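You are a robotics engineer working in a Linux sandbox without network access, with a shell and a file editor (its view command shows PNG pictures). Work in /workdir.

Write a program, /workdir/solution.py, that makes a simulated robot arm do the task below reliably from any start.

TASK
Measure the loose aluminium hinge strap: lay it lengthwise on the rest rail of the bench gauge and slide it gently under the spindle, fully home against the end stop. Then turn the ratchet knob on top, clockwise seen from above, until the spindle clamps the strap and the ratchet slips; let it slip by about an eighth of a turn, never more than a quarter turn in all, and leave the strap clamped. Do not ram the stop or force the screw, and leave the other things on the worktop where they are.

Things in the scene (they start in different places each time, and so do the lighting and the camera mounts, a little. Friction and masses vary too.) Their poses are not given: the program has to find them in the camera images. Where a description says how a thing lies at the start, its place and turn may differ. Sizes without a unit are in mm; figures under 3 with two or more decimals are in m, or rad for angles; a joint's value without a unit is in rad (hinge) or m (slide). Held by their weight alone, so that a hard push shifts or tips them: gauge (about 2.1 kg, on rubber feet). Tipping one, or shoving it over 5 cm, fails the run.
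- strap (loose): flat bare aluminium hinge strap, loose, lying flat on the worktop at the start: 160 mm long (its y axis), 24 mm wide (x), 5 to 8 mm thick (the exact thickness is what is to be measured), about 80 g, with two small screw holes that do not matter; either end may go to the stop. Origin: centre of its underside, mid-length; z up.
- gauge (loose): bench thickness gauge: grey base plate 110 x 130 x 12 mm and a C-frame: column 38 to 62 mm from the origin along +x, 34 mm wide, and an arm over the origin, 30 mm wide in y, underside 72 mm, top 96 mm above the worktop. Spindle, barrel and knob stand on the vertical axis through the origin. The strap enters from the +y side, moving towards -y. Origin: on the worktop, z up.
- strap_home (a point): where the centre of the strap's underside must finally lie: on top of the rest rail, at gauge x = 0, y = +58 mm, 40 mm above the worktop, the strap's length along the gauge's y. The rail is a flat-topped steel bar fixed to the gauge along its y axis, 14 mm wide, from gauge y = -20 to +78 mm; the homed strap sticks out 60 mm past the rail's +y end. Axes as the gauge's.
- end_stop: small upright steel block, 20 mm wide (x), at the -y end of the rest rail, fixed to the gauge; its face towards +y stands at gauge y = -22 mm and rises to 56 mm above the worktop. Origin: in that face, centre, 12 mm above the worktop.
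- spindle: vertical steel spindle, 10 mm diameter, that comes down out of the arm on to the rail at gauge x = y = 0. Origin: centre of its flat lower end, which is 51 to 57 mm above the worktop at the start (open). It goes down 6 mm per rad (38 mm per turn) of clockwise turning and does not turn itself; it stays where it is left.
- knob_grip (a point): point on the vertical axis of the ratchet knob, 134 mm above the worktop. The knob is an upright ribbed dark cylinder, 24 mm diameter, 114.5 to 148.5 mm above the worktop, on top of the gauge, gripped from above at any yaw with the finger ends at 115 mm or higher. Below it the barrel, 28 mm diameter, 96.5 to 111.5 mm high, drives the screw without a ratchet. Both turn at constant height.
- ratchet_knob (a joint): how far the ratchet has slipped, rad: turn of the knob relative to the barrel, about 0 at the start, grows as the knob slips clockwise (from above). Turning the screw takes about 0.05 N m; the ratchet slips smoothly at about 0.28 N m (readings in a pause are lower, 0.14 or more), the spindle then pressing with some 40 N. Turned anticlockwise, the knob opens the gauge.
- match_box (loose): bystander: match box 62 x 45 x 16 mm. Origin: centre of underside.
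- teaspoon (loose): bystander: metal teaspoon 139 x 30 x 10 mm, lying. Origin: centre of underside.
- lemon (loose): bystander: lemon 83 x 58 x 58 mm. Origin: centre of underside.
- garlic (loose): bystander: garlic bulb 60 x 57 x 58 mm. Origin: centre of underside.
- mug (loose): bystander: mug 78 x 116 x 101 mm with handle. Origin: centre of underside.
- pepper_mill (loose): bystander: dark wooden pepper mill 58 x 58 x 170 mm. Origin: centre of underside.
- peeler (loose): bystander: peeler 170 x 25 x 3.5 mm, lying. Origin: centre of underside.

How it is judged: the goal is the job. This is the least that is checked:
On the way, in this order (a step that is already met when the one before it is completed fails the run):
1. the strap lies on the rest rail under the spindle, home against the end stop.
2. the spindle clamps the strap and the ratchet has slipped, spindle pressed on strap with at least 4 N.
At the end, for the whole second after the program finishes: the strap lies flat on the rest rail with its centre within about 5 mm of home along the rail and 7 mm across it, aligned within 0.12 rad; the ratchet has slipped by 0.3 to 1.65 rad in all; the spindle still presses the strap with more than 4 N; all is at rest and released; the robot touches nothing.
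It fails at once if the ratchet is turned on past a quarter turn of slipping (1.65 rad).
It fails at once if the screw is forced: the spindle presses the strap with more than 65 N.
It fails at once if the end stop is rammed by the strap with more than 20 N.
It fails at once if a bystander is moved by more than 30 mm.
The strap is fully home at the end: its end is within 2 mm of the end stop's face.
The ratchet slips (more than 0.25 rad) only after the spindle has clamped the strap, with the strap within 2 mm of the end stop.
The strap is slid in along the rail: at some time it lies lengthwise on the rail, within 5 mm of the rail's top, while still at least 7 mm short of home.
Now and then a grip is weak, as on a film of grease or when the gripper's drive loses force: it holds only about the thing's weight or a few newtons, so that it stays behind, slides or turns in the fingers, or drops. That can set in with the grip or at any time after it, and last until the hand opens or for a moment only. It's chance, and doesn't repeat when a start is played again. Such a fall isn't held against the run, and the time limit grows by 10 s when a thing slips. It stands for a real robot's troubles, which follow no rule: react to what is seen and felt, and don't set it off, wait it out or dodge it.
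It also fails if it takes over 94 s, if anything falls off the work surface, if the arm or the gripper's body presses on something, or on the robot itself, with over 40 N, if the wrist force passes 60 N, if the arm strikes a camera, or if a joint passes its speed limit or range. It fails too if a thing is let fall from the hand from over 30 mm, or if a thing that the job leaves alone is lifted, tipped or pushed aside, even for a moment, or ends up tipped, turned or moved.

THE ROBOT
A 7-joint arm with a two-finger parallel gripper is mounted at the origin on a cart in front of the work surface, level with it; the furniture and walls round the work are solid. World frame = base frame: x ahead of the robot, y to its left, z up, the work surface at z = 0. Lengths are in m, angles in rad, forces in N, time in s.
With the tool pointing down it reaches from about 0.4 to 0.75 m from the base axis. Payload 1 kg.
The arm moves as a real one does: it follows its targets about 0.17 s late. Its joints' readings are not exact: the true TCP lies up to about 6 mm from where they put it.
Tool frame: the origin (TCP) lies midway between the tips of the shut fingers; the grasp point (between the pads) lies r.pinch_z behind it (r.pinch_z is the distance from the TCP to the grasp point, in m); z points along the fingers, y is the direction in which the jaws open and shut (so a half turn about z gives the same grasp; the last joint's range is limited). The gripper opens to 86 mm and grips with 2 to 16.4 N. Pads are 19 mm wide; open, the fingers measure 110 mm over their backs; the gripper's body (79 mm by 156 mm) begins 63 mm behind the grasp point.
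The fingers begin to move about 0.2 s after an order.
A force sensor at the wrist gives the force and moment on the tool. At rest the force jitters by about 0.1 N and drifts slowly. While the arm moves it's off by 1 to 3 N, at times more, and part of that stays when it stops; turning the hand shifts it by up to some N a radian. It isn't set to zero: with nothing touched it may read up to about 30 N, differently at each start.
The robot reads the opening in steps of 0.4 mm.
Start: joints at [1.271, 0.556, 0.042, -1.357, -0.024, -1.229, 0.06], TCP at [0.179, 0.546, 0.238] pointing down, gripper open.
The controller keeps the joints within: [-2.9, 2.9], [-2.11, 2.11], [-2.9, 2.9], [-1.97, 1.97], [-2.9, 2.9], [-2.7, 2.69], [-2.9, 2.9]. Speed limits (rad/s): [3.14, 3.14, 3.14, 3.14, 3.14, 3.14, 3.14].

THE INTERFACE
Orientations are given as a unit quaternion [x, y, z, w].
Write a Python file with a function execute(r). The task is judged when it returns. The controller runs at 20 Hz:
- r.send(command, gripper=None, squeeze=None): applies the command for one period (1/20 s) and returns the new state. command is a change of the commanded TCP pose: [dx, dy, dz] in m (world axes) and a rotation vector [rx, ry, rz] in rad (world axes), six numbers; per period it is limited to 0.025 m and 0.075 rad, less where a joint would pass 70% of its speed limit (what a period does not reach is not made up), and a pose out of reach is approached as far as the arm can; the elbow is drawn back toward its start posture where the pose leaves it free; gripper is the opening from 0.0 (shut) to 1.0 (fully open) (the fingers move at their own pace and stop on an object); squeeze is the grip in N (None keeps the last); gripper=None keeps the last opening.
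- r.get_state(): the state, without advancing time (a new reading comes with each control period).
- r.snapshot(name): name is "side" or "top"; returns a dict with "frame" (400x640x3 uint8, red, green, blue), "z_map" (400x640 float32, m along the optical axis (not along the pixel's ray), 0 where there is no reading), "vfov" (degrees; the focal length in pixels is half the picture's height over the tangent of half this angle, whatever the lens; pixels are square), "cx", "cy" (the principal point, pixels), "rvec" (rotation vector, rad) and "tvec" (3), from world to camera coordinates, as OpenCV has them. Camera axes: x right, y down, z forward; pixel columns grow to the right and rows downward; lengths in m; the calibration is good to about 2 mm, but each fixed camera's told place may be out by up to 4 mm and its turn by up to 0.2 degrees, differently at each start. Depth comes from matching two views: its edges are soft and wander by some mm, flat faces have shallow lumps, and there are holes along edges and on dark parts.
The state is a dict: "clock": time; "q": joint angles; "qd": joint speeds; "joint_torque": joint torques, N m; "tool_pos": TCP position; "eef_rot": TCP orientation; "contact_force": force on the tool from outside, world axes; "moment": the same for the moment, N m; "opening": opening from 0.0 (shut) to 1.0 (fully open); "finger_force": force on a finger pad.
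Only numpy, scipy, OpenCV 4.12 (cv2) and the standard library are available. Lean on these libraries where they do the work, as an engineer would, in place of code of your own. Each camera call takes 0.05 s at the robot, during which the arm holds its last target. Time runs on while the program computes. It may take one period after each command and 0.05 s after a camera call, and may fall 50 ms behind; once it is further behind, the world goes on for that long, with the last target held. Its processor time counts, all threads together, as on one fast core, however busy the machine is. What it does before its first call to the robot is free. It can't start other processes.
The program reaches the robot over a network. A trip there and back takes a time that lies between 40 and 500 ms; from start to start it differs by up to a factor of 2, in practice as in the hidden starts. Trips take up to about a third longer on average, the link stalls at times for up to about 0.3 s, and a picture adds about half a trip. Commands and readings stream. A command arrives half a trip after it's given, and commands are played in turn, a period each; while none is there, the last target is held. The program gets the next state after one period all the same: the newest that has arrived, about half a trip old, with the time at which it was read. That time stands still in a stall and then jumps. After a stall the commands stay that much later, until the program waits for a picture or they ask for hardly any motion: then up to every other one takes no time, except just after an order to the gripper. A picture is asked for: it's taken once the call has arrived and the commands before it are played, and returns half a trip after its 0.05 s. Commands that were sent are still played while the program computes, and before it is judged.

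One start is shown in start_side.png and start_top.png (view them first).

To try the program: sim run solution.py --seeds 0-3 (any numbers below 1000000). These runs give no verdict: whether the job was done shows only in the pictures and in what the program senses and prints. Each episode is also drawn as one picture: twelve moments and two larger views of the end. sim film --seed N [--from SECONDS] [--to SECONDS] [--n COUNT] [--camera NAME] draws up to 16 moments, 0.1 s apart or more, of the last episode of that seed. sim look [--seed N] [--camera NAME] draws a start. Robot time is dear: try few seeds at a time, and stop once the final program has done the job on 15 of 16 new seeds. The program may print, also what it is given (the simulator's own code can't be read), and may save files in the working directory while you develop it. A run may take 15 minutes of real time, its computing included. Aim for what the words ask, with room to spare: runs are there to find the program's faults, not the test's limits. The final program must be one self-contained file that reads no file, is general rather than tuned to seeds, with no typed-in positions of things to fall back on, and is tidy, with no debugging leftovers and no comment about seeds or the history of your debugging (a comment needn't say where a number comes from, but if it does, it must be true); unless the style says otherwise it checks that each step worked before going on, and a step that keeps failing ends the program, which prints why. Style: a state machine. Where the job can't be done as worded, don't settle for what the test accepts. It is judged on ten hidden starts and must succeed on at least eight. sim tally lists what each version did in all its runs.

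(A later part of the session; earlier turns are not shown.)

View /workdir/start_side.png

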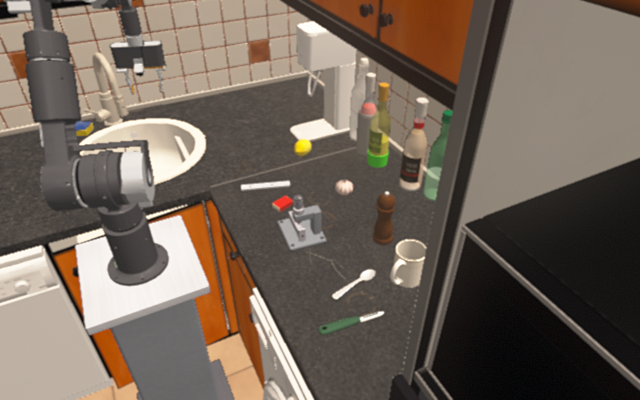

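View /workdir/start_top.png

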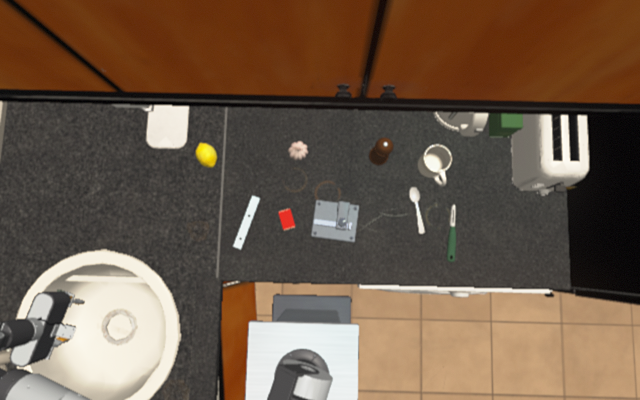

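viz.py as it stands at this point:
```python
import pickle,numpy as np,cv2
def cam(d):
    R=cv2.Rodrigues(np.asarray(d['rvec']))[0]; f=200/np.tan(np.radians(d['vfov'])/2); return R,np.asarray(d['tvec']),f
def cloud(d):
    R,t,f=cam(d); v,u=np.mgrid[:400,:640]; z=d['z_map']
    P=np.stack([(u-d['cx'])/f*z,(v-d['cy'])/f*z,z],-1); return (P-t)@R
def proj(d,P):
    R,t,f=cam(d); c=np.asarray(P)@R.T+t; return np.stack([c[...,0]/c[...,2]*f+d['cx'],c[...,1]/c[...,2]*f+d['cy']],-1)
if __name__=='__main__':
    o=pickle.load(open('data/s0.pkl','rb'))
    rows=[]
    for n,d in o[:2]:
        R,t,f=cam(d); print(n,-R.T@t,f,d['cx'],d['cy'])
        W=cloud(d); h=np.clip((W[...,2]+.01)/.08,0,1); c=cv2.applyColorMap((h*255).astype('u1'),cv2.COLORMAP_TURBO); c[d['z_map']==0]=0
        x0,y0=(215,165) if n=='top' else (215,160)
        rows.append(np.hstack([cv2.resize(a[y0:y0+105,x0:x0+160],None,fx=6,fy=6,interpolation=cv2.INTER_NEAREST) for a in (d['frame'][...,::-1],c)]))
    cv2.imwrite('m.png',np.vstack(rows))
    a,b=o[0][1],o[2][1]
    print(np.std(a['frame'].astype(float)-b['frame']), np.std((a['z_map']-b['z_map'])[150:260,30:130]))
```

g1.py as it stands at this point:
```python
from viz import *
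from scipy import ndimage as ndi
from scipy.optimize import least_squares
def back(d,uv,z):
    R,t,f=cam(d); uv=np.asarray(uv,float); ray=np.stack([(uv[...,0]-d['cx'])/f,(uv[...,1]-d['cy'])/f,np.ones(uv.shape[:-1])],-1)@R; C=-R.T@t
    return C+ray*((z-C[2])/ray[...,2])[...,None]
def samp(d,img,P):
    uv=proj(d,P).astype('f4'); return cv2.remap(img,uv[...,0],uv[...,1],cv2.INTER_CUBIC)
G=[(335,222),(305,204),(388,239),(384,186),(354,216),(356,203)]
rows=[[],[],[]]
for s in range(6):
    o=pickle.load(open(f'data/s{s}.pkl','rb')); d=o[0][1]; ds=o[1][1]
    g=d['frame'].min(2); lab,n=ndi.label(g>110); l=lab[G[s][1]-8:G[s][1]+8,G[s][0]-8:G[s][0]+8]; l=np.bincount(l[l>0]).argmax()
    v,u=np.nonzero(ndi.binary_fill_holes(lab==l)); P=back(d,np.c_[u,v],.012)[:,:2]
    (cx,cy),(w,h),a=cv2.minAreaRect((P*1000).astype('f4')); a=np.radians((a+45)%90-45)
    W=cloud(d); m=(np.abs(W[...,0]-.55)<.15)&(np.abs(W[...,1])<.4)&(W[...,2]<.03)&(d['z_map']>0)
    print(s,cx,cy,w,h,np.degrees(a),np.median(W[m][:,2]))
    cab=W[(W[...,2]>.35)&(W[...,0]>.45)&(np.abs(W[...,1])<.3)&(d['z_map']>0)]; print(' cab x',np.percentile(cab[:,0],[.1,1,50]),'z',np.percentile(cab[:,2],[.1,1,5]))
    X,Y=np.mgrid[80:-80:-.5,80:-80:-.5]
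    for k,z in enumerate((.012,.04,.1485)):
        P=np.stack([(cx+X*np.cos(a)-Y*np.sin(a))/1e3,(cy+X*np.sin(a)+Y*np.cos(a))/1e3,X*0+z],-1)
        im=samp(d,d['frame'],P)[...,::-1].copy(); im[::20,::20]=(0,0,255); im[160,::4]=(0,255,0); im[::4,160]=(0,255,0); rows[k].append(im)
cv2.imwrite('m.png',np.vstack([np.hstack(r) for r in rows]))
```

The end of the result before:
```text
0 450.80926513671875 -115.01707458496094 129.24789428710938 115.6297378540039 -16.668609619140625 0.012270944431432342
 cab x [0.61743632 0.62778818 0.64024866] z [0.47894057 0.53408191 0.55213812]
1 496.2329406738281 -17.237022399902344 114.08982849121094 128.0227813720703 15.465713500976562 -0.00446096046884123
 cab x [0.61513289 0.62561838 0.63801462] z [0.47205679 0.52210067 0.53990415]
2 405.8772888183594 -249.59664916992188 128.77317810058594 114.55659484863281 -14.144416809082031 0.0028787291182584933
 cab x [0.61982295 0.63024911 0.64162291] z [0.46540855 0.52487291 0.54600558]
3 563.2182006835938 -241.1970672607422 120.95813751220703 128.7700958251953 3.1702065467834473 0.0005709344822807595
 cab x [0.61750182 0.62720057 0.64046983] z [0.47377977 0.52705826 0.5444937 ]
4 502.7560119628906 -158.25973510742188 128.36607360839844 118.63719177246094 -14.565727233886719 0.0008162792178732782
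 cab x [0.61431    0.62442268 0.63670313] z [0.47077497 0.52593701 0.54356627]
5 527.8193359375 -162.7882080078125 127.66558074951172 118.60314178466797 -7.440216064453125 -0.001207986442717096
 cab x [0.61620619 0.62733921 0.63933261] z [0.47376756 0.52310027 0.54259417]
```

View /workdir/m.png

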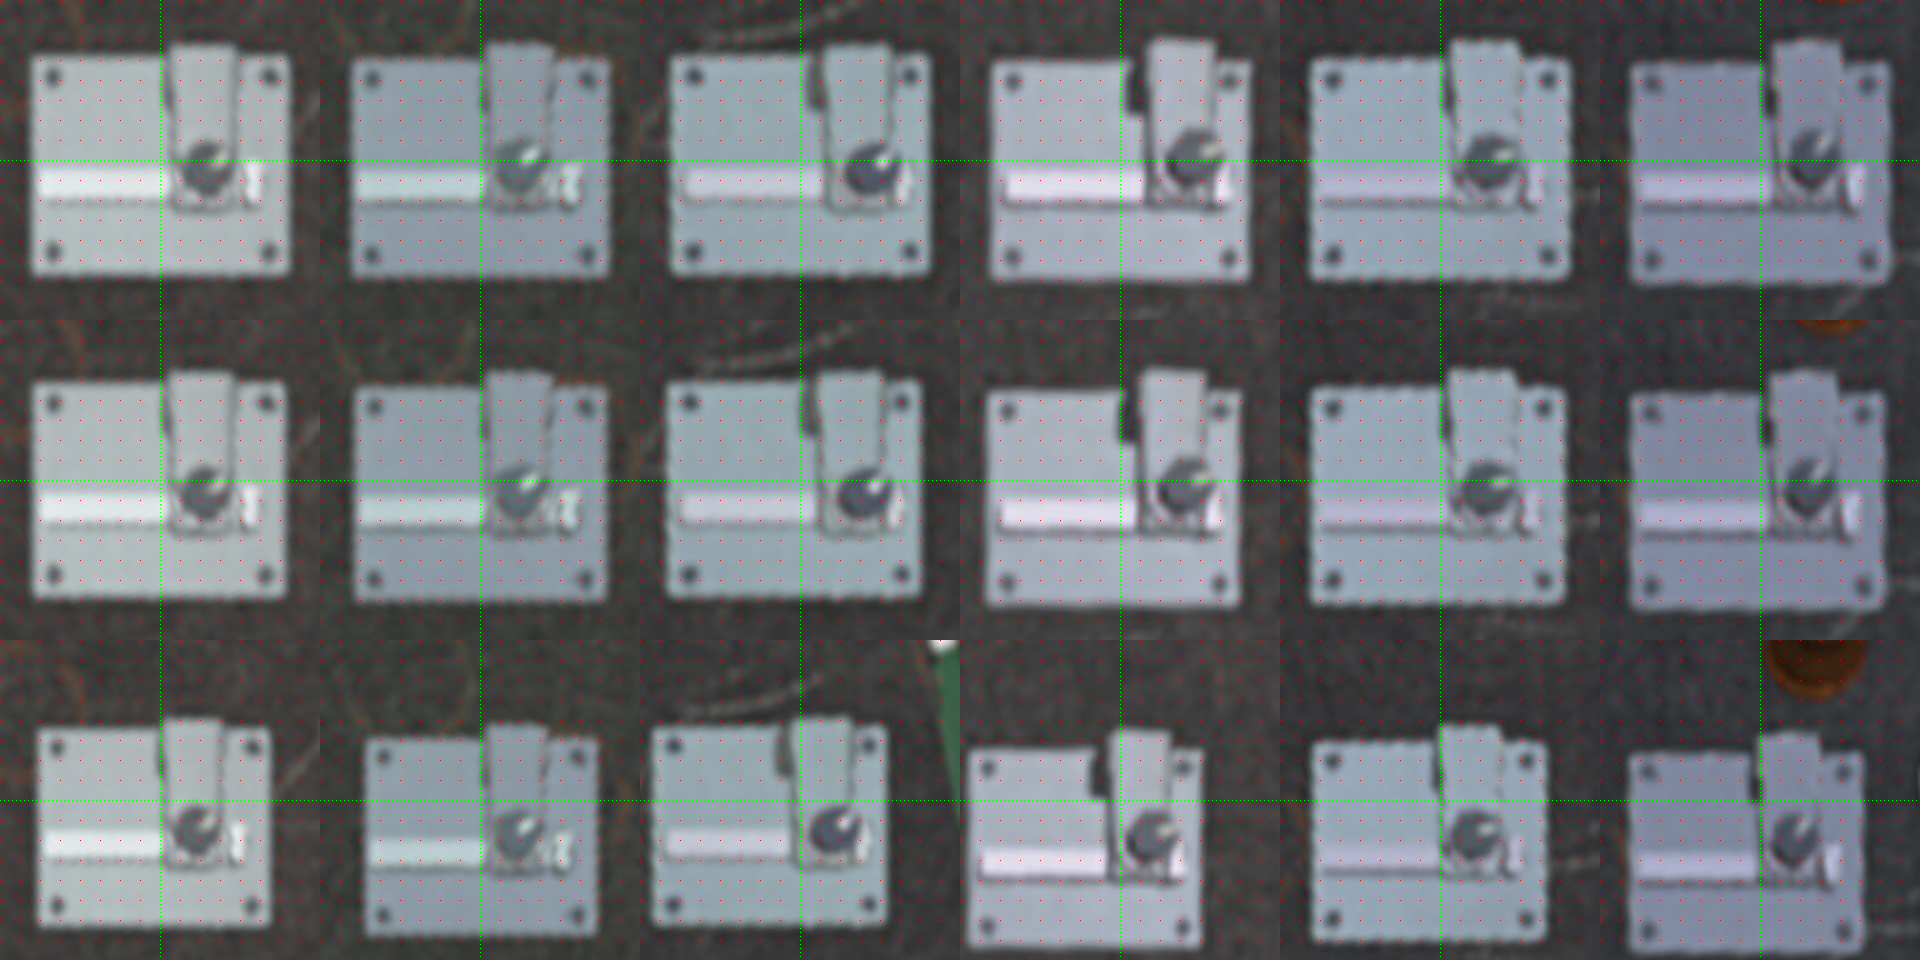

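```bash
cd /workdir; cat > g2.py <<'E'
from viz import *
from scipy import ndimage as ndi
from scipy.optimize import least_squares
exec(open('g1.py').read().split('G=[')[0])
def rot(a): return np.array([[np.cos(a),-np.sin(a)],[np.sin(a),np.cos(a)]])
def fit(d,g,c,a,half,z):
    for it in range(3):
        pts=[];nr=[];side=[]
        for ax in (0,1):
            for sg in (-1,1):
                n=np.zeros(2);n[ax]=sg; t=np.zeros(2); t[1-ax]=1
                L=half[1-ax]-.005
                for s in np.linspace(-L,L,int(L/.0015)+1): pts.append(n*half[ax]+t*s); nr.append(n); side.append(ax*2+(sg>0))
        pts=np.array(pts);nr=np.array(nr);side=np.array(side)
        o=np.linspace(-.006,.006,25)
        Q=(pts[:,None]+nr[:,None]*o[None,:,None])@rot(a).T+c
        p=samp(d,g,np.dstack([Q,np.full(Q.shape[:2],z)]))
        hi=p[:,:3].mean(1); lo=p[:,-3:].mean(1)
        e=((p-lo[:,None])/(hi-lo+1e-6)[:,None]).mean(1)*.0125-.00625
        J=np.c_[nr,pts[:,0]*nr[:,1]-pts[:,1]*nr[:,0],np.abs(nr)]
        ok=hi-lo>30
        r=least_squares(lambda x:(J@x-e)[ok],np.zeros(5),loss='cauchy',f_scale=.0004)
        c=c+rot(a)@r.x[:2]; a+=r.x[2]
    return c,a,r.x[3:]*2e3,np.median(abs(r.fun))*1e3
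I=[(450.8,-115,-16.7),(496,-17,15.5),(406,-249.6,-14.1),(563,-241,3.2),(502.7,-158,-14.6),(527.8,-162.8,-7.4)]
rows=[[],[],[]]
for s in range(6):
    o=pickle.load(open(f'data/s{s}.pkl','rb'))
    for k in (0,2,1):
        d=o[k][1]; g=d['frame'].astype('f4').mean(2)
        c,a=(np.array(I[s][:2])/1e3-[.003,0],np.radians(I[s][2])) if k==0 else (c0,a0)
        c,a,b,r=fit(d,g,c,a,(.055,.065),.012)
        if k==0: c0,a0=c,a
        print(s,k,(c*1e3).round(2),np.degrees(a).round(2),b.round(2),r.round(2))
    d=o[0][1]; org=c0+rot(a0)@[-.010,-.018]
    X,Y=np.mgrid[40:-40:-.25,40:-40:-.25]
    for k,z in enumerate((.04,.096,.1485)):
        Q=np.dstack([X,Y+(50 if k==0 else 0)])/1e3@rot(a0).T+org
        im=samp(d,d['frame'],np.dstack([Q,X*0+z]))[...,::-1].copy(); im[::20,::20]=(0,0,255); im[160,::4]=(0,255,0); im[::4,160]=(0,255,0); 
        if k==2: cv2.circle(im,(160,160),48,(0,0,255))
        if k==0: im[160-28,::3]=im[160+28,::3]=im[::3,160-112]=(0,0,255)
        if k==1: im[::3,100]=im[::3,220]=(0,0,255)
        rows[k].append(im)
cv2.imwrite('m.png',np.vstack([np.hstack(r) for r in rows]))
E
python3 g2.py
```

View /workdir/m.png

```text
0 0 [ 448.42 -114.29] -16.58 [-0.46 -1.13] 0.16
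0 2 [ 448.41 -114.28] -16.58 [-0.46 -1.13] 0.17
0 1 [ 442.69 -115.63] -16.65 [0.2  0.09] 0.19
1 0 [492.62 -18.23] 15.44 [-0.85 -1.14] 0.18
1 2 [492.62 -18.22] 15.44 [-0.83 -1.11] 0.19
1 1 [456.64 113.43] 15.42 [0. 0.] nan
2 0 [ 403.76 -248.89] -13.97 [-0.21 -0.4 ] 0.24
2 2 [ 403.75 -248.89] -13.96 [-0.22 -0.39] 0.22
2 1 [ 402.61 -246.24] -13.96 [0.19 0.03] 0.18
3 0 [ 558.04 -241.33] 2.89 [-0.84 -1.13] 0.24
3 2 [ 558.04 -241.33] 2.92 [-0.82 -1.14] 0.25
3 1 [ 557.67 -242.41] 3.01 [ 0.32 -0.06] 0.11
4 0 [ 498.63 -157.21] -14.56 [ 0.24 -0.15] 0.3
4 2 [ 498.62 -157.23] -14.57 [ 0.28 -0.14] 0.3
4 1 [ 499.59 -167.92] -14.33 [0.55 1.22] 0.18
5 0 [ 521.36 -161.83] -7.54 [ 0.04 -0.31] 0.38
5 2 [ 521.33 -161.82] -7.53 [-0.   -0.32] 0.38
5 1 [ 520.28 -162.57] -7.39 [0.36 1.74] 0.1
numpy/_core/fromnumeric.py:3860: RuntimeWarning: Mean of empty slice.
  return _methods._mean(a, axis=axis, dtype=dtype,
numpy/_core/_methods.py:144: RuntimeWarning: invalid value encountered in scalar divide
  ret = ret.dtype.type(ret / rcount)
```

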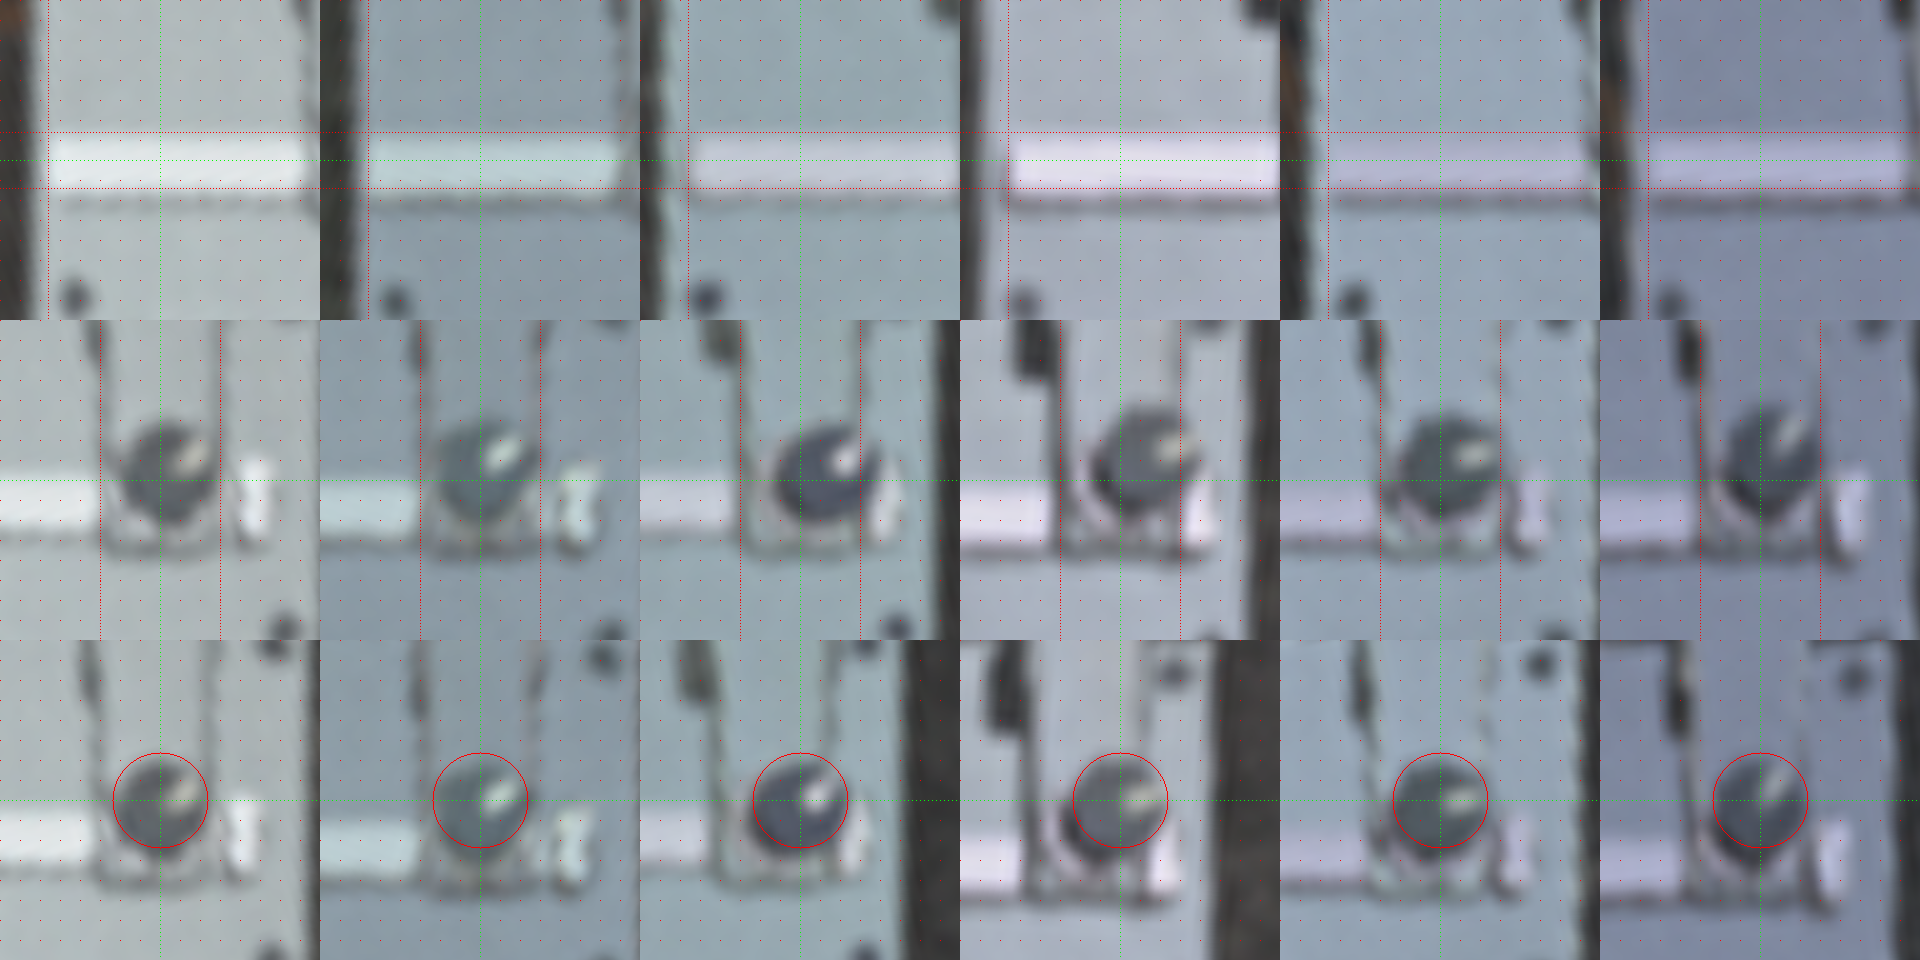

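```bash
cd /workdir; cat > vis_part.py <<'E'
import cv2
import numpy as np
from scipy import ndimage as ndi
from scipy.optimize import least_squares
from scipy.spatial.transform import Rotation

PLATE_HALF = np.array([0.055, 0.065]); PLATE_TOP=0.012; PLATE_CENTRE=np.array([.012,.018])
STRAP_HALF = np.array([0.080, 0.012])
def rot2(a):
    return np.array([[np.cos(a), -np.sin(a)], [np.sin(a), np.cos(a)]])
def unit(a): return np.array([np.cos(a),np.sin(a)])
class View:
    def __init__(self, shot):
        self.rgb = shot["frame"]; self.depth = shot["z_map"]
        self.grey = self.rgb.min(axis=2).astype(np.float32)
        self.R = cv2.Rodrigues(np.asarray(shot["rvec"], float))[0]
        self.t = np.asarray(shot["tvec"], float).ravel()
        self.f = self.rgb.shape[0] / 2 / np.tan(np.radians(shot["vfov"]) / 2)
        self.c = np.array([shot["cx"], shot["cy"]]); self.eye = -self.R.T @ self.t
    def project(self, P):
        c = P @ self.R.T + self.t
        return c[..., :2] / c[..., 2:] * self.f + self.c
    def rays(self, uv):
        return np.concatenate([(uv - self.c) / self.f, np.ones(uv.shape[:-1] + (1,))], -1) @ self.R
    def on_plane(self, uv, z):
        ray = self.rays(uv); return self.eye + ray * ((z - self.eye[2]) / ray[..., 2:])
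    def sample(self, P):
        uv = self.project(P).astype(np.float32)
        return cv2.remap(self.grey, uv[..., 0], uv[..., 1], cv2.INTER_CUBIC)
def fit_rect(view,c,a,half,z):
    pts=[];nr=[]
    for ax in (0,1):
        for sg in (-1,1):
            n=np.eye(2)[ax]*sg; t=np.eye(2)[1-ax]; L=half[1-ax]-.005
            for s in np.linspace(-L,L,int(L/.0015)+1): pts.append(n*half[ax]+t*s); nr.append(n)
    pts=np.array(pts);nr=np.array(nr); o=np.linspace(-.006,.006,25)
    J=np.c_[nr,pts[:,0]*nr[:,1]-pts[:,1]*nr[:,0],np.abs(nr)]
    for it in range(3):
        Q=(pts[:,None]+nr[:,None]*o[None,:,None])@rot2(a).T+c
        p=view.sample(np.dstack([Q,np.full(Q.shape[:2],z)]))
        hi=p[:,:3].mean(1); lo=p[:,-3:].mean(1)
        e=((p-lo[:,None])/(hi-lo+1e-6)[:,None]).mean(1)*.0125-.00625
        ok=hi-lo>25
        r=least_squares(lambda x:(J@x-e)[ok],np.zeros(5),jac=lambda x:J[ok],loss='cauchy',f_scale=.0004)
        c=c+rot2(a)@r.x[:2]; a+=r.x[2]
    return c,a,r.x[3:]
def quick(view):
    m=cv2.morphologyEx((view.grey>100).astype('u1'),cv2.MORPH_OPEN,np.ones((3,3)))
    lab,n=ndi.label(m); out={}
    for i in range(1,n+1):
        v,u=np.nonzero(lab==i)
        if not 250<len(u)<2500: continue
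        P=view.on_plane(np.c_[u,v].astype(float),.008)[:,:2]
        (x,y),(w,h),a=cv2.minAreaRect((P*1e3).astype('f4')); a=np.radians(a)
        if w<h: w,h,a=h,w,a+np.pi/2
        if abs(w-158)<9 and abs(h-24)<6 and len(u)>380: out['strap']=fit_rect(view,np.array([x,y])/1e3,a,STRAP_HALF,.006)
        if abs(w-128)<8 and abs(h-116)<10 and .3<x/1e3<.7 and abs(y)<400:
            a=(a+np.pi/4)%(np.pi/2)-np.pi/4; c,a,b=fit_rect(view,np.array([x-3,y])/1e3,a,PLATE_HALF,.012); out['gauge']=(c-rot2(a)@PLATE_CENTRE,a,b)
    return out
E
cat > e1_body.py <<'E'
import pickle
class A:
    def __init__(s,r):
        s.r=r; s.s=r.get_state(); s.p=s.s['tool_pos'].copy(); s.R=Rotation.from_quat(s.s['eef_rot']); m=s.R.as_matrix(); s.yaw=np.arctan2(m[1,0],m[0,0]); s.log=[]; s.tag=''; s.shots=[]
    def step(s,p=None,yaw=None,g=None,sq=None):
        p=s.p if p is None else p; yaw=s.yaw if yaw is None else yaw
        R=Rotation.from_euler('xz',[np.pi,yaw])
        s.s=s.r.send(np.r_[p-s.p,(R*s.R.inv()).as_rotvec()],gripper=g,squeeze=sq); s.p=np.array(p); s.yaw=yaw; s.R=R
        s.log.append(dict(s.s,cmd=s.p.copy(),cyaw=yaw,tag=s.tag,g=g))
    def move(s,p,yaw=None,v=.25,w=1.,g=None):
        p=np.array(p,float); yaw=s.yaw if yaw is None else yaw; p0,y0=s.p.copy(),s.yaw
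        d=np.linalg.norm(p-p0); T=max(1.57*d/v,1.57*abs(yaw-y0)/w,np.sqrt(5*d/.8),.1); n=int(np.ceil(T*20))
        for i in range(1,n+1):
            u=.5-.5*np.cos(np.pi*i/n); s.step(p0+(p-p0)*u,y0+(yaw-y0)*u,g=g if i==1 else None)
    def wait(s,t,g=None,sq=None):
        for i in range(int(t*20)): s.step(g=g if i==0 else None,sq=sq if i==0 else None)
    def snap(s):
        for n in('top','side'): s.shots.append((s.tag,n,s.r.snapshot(n),s.r.get_state()))
    def down(s,v,thr,maxd):
        f0=s.s['contact_force'][2]; z0=s.p[2]
        while s.s['contact_force'][2]-f0<thr and z0-s.p[2]<maxd: s.step(s.p-[0,0,v/20])
def execute(r):
    a=A(r); a.snap(); o=quick(View(a.shots[0][2])); print(o)
    G,ga,_=o['gauge']; S,sa,_=o['strap']
    try:
        a.tag='go'; a.move([*G,.2],ga+np.pi/2,v=.35,g=.6); a.wait(1); a.snap()
        a.tag='dn'; a.move([*G,.124],v=.1); a.wait(1)
        a.tag='close1'; a.wait(2,g=0,sq=2); a.tag='sq1'; a.wait(1,g=0,sq=6); a.tag='open1'; a.wait(1.2,g=.6)
        a.tag='rot'; a.move(a.p,ga); a.wait(1)
        a.tag='close2'; a.wait(2,g=0,sq=2); a.tag='sq2'; a.wait(1,g=0,sq=6); a.tag='open2';a.wait(1.2,g=.6)
        a.tag='up'; a.move([*G,.17],v=.1); Q=G+rot2(ga)@[0,.07]; a.move([*Q,.17],ga+np.pi/2,g=0); a.move([*Q,.052],v=.12); a.wait(1); a.snap()
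        a.tag='touch'; a.down(.004,5,.022); a.wait(1); a.tag='back'; a.move(a.p+[0,0,.006],v=.005); a.wait(.6)
        a.tag='tostrap'; a.move([*Q,.12]); sa=(sa-a.yaw+np.pi/2)%np.pi-np.pi/2+a.yaw
        a.move([*S,.12],sa,g=.6); a.move([*S,.013],v=.12); a.wait(1)
        a.tag='touch2'; a.down(.008,5,.022); a.wait(1); a.tag='back2'; a.move(a.p+[0,0,.008],v=.005); a.wait(.6);a.snap()
    finally:
        pickle.dump((a.log,a.shots,o),open('data/e1_%d.pkl'%int(G[0]*1e3),'wb'))
E
cat vis_part.py e1_body.py > e1.py; python3 -c "
from e1 import *
for s in range(6): print(quick(View(pickle.load(open(f'data/s{s}.pkl','rb'))[0][1])))"; sim run e1.py --seeds 3; ls data pics
```

```text
{'gauge': (array([ 0.43179729, -0.128134  ]), np.float64(-0.2891961142695943), array([-0.0001548 , -0.00047878]))}
{'gauge': (array([ 0.48591878, -0.03880759]), np.float64(0.26999866963733804), array([-0.0001645, -0.0003593])), 'strap': (array([0.39126435, 0.27434415]), np.float64(1.7538319012269714), array([0.00098155, 0.00083189]))}
{'gauge': (array([ 0.38773575, -0.26343469]), np.float64(-0.2439421184322462), array([-2.93663604e-05, -1.60333648e-04])), 'strap': (array([0.40436945, 0.18298948]), np.float64(1.7260357021266783), array([0.00090377, 0.00092235]))}
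{'gauge': (array([ 0.54694484, -0.25989983]), np.float64(0.05028240270360952), array([-0.00036143, -0.00051092])), 'strap': (array([0.50590664, 0.16833551]), np.float64(2.8025329919054314), array([0.00127261, 0.00113219]))}
{'gauge': (array([ 0.48249067, -0.17162607]), np.float64(-0.2540088485240124), array([1.57331492e-04, 3.41146139e-05])), 'strap': (array([0.44491696, 0.10806884]), np.float64(2.5309758955988046), array([0.00068394, 0.00105283]))}
{'gauge': (array([ 0.50720311, -0.17800717]), np.float64(-0.13134470057214398), array([ 1.49137107e-04, -2.95300724e-06])), 'strap': (array([0.38313698, 0.25666929]), np.float64(1.3866863896446102), array([0.00075057, 0.00080031]))}
seed 3: ran (47.41 s, 0.12 s of it while the program computed)
  peaks (forces smoothed over 0.04 s; joint_speed as a share of its limit): {'wrist_N': 25.01, 'joint_speed': 0.35}
  printed:
    {'gauge': (array([ 0.54694484, -0.25989983]), np.float64(0.05028240270360952), array([-0.00036143, -0.00051092])), 'strap': (array([0.50590664, 0.16833551]), np.float64(2.8025329919054314), array([0.00127261, 0.00113219]))}
seed 3 drawn, picture: /workdir/pics/film_7_3.png
1 run
data:
e1_546.pkl
s0.pkl
s1.pkl
s2.pkl
s3.pkl
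s4.pkl
s5.pkl

pics:
film_7_3.png
look_1.png
look_2.png
look_3.png
look_4.png
look_5.png
look_6.png
```

```bash
cd /workdir; python3 -c "import matplotlib" ; cat > plot.py <<'E'
import numpy as np,cv2
def plot(t,panels,tags=None,fn='m.png',W=1900,H=190):
    ims=[]; t=np.asarray(t); col=[(0,0,220),(0,150,0),(220,0,0),(0,0,0)]
    X=lambda x:(60+(x-t[0])/(t[-1]-t[0])*(W-70))
    for name,Y in panels:
        Y=np.asarray(Y,float).reshape(len(t),-1); im=np.full((H,W,3),255,'u1'); lo,hi=np.nanmin(Y),np.nanmax(Y)+1e-9
        F=lambda y:H-12-(y-lo)/(hi-lo)*(H-24)
        for y in np.linspace(lo,hi,5): cv2.line(im,(60,int(F(y))),(W,int(F(y))),(225,)*3); cv2.putText(im,'%.3g'%y,(0,int(F(y))+4),0,.4,(0,0,0))
        for x in np.arange(np.ceil(t[0]),t[-1],max(1,int((t[-1]-t[0])/25))): cv2.putText(im,'%d'%x,(int(X(x)),H-1),0,.35,(90,90,90))
        if tags:
            for i in range(len(t)):
                if i==0 or tags[i]!=tags[i-1]:
                    cv2.line(im,(int(X(t[i])),0),(int(X(t[i])),H),(200,)*3)
                    if not ims: cv2.putText(im,tags[i],(int(X(t[i])),25+12*(i%4)),0,.4,(0,0,0))
        for k in range(Y.shape[1]): cv2.polylines(im,[np.c_[X(t),F(Y[:,k])].astype('i4')],False,col[k],1,cv2.LINE_AA)
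        cv2.putText(im,name,(65,12),0,.5,(120,0,120)); im[-1]=0; ims.append(im)
    cv2.imwrite(fn,np.vstack(ims))
E
cat > p1.py <<'E'
import pickle,sys
from plot import *
L,sh,o=pickle.load(open(sys.argv[1],'rb'))
g=lambda k:np.array([l[k] for l in L]); t=g('clock')
plot(t,[('cmd',g('cmd')),('err mm',np.clip((g('tool_pos')-g('cmd'))*1e3,-4,4)),('F',g('contact_force')-g('contact_force')[0]),('M',g('moment')-g('moment')[0]),('open',g('opening')*86),('ff',g('finger_force')),('tau7',g('joint_torque')[:,6])],[l['tag'] for l in L])
cv2.imwrite('m2.png',np.vstack([np.hstack([cv2.resize(sh[i+k][2]['frame'][40:340,130:530,::-1],None,fx=2,fy=2,interpolation=cv2.INTER_CUBIC) for k in (0,1)]) for i in (2,4,6)]))
E
python3 p1.py data/e1_546.pkl
```

View /workdir/m.png

View /workdir/m2.png

View /workdir/pics/film_7_3.png

```text
Traceback (most recent call last):
  File "<string>", line 1, in <module>
    import matplotlib
ModuleNotFoundError: No module named 'matplotlib'
```

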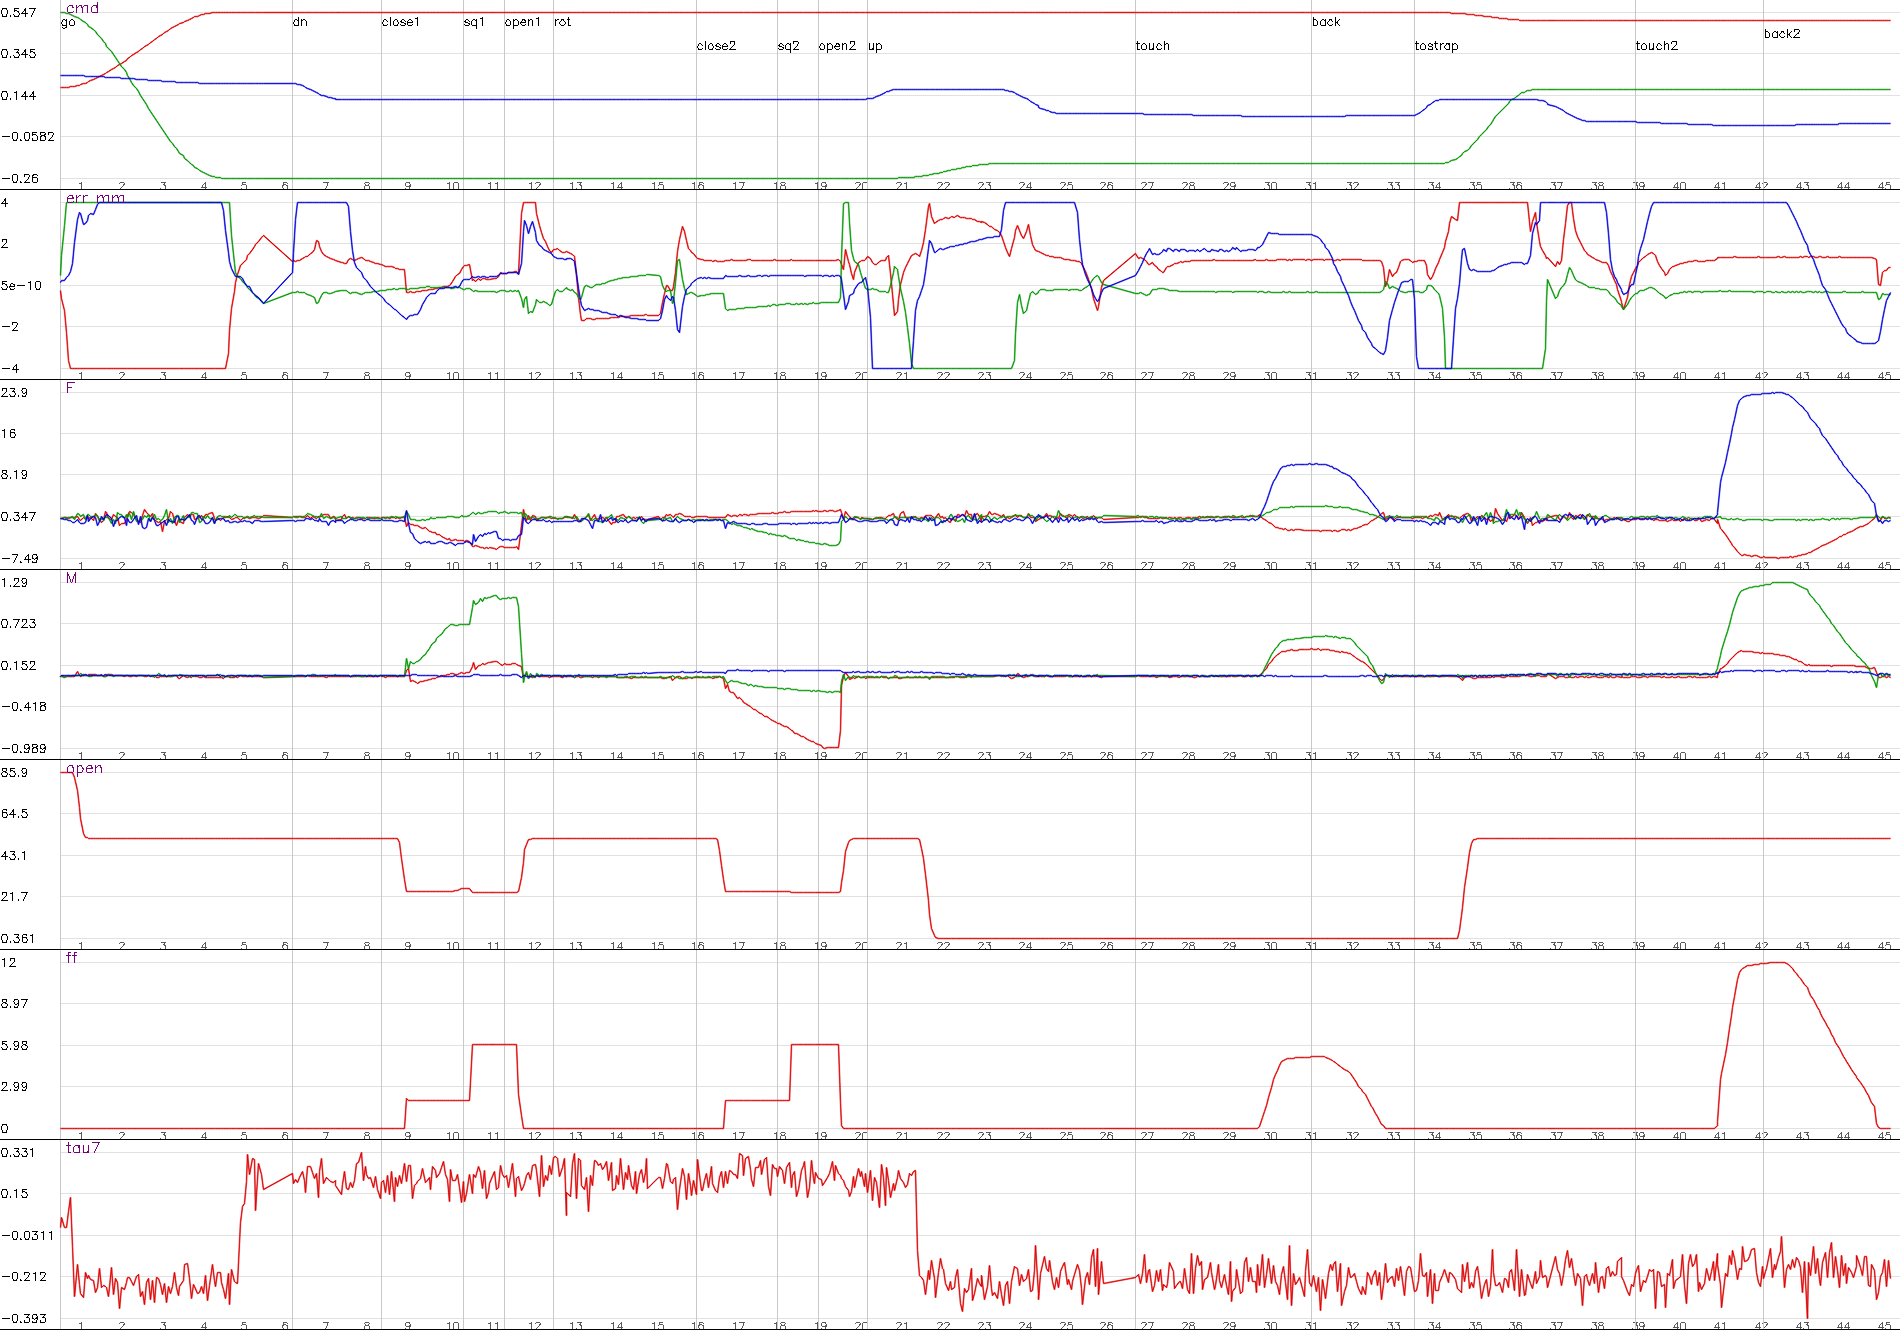

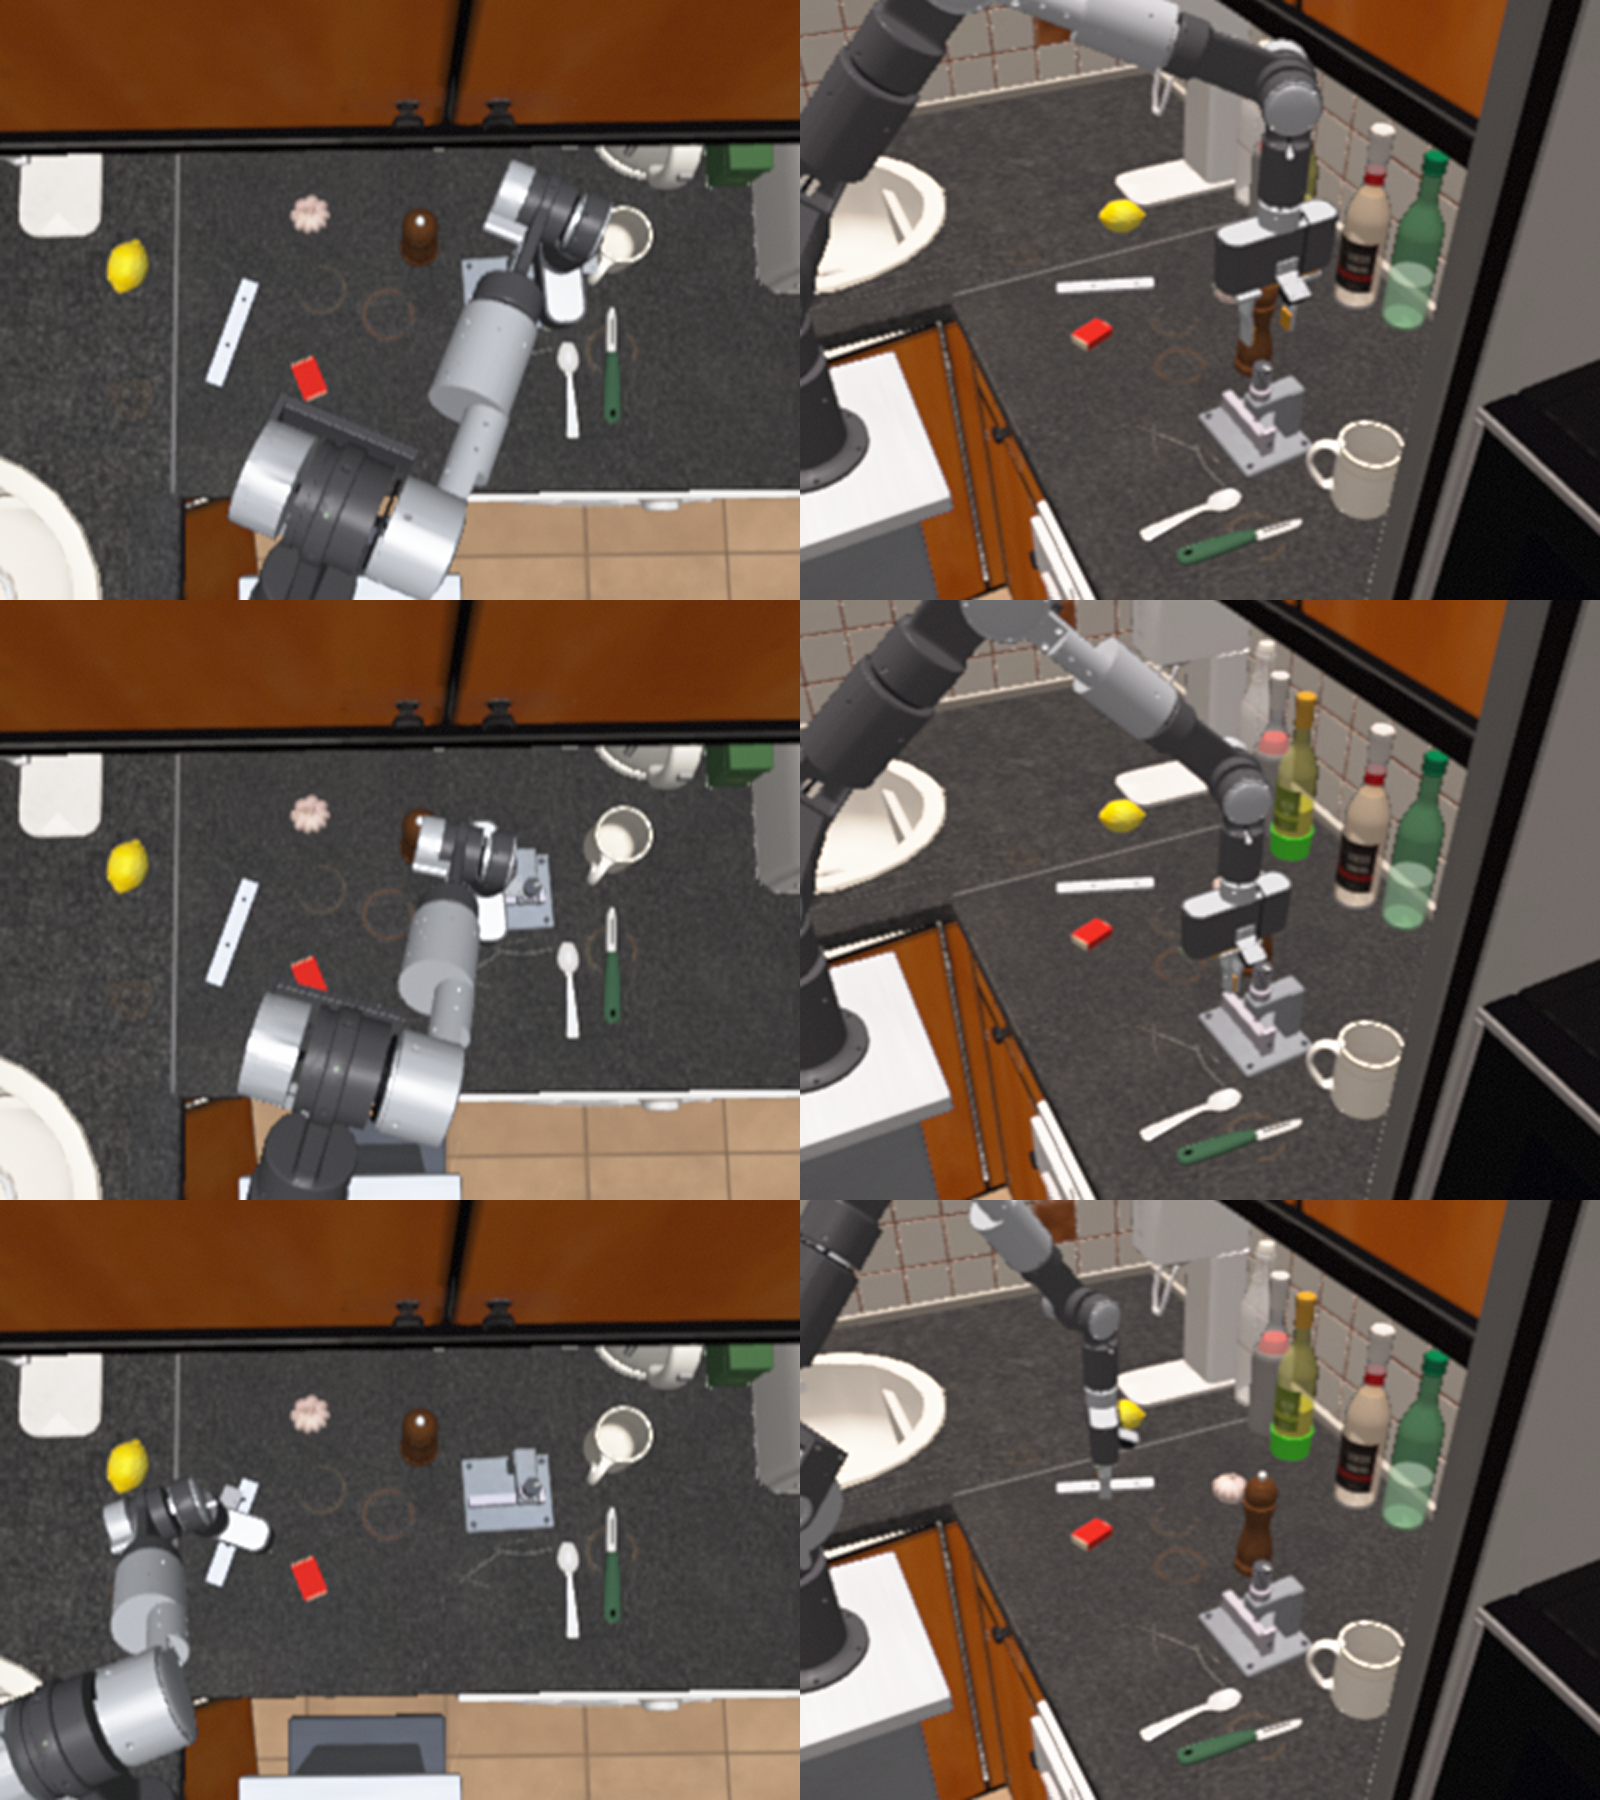

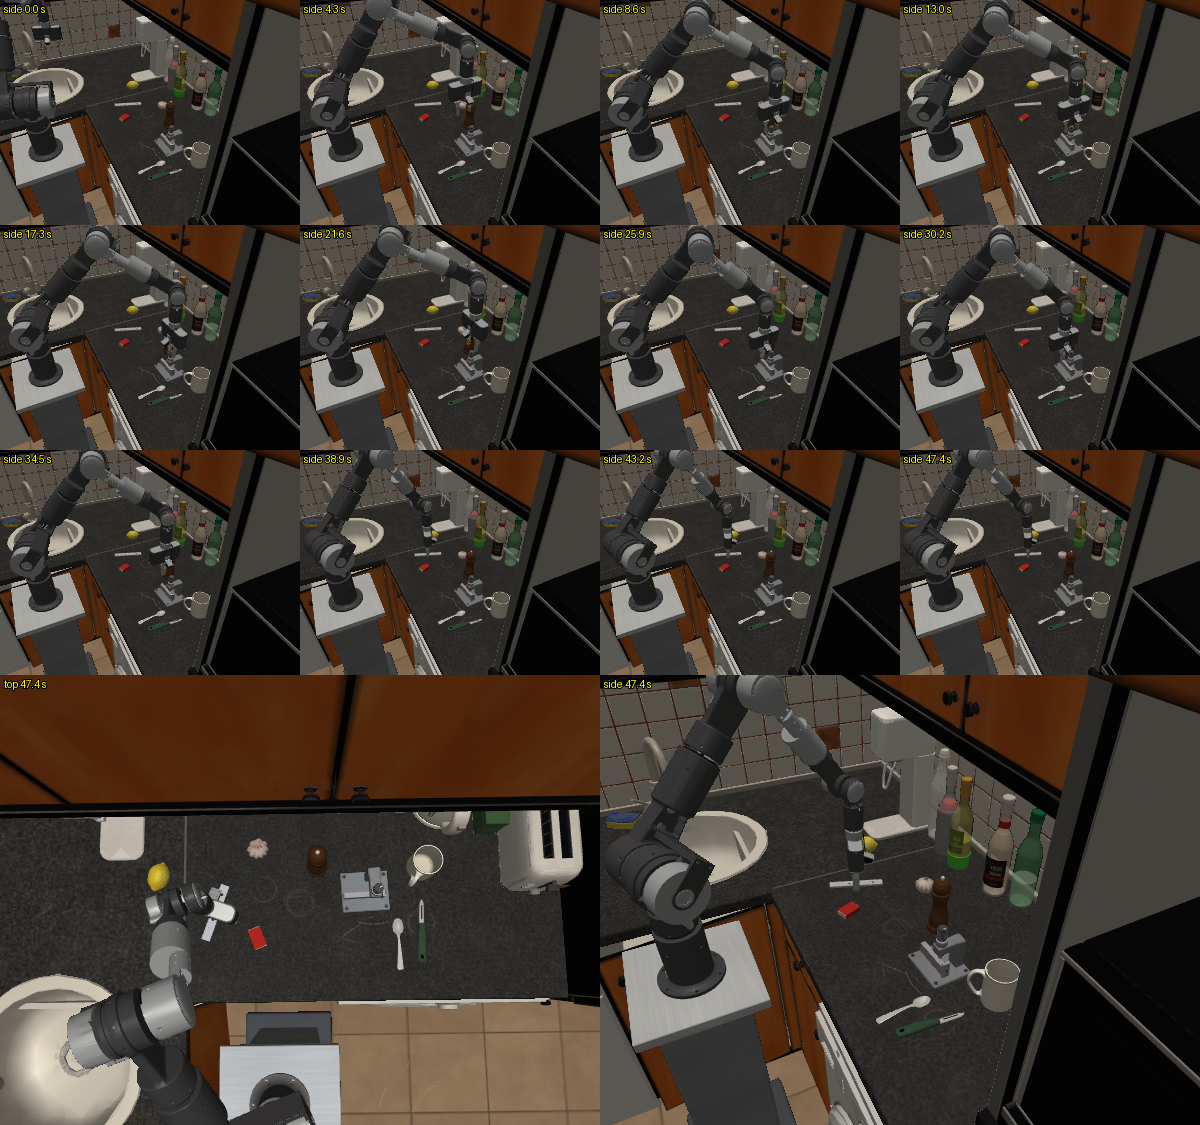

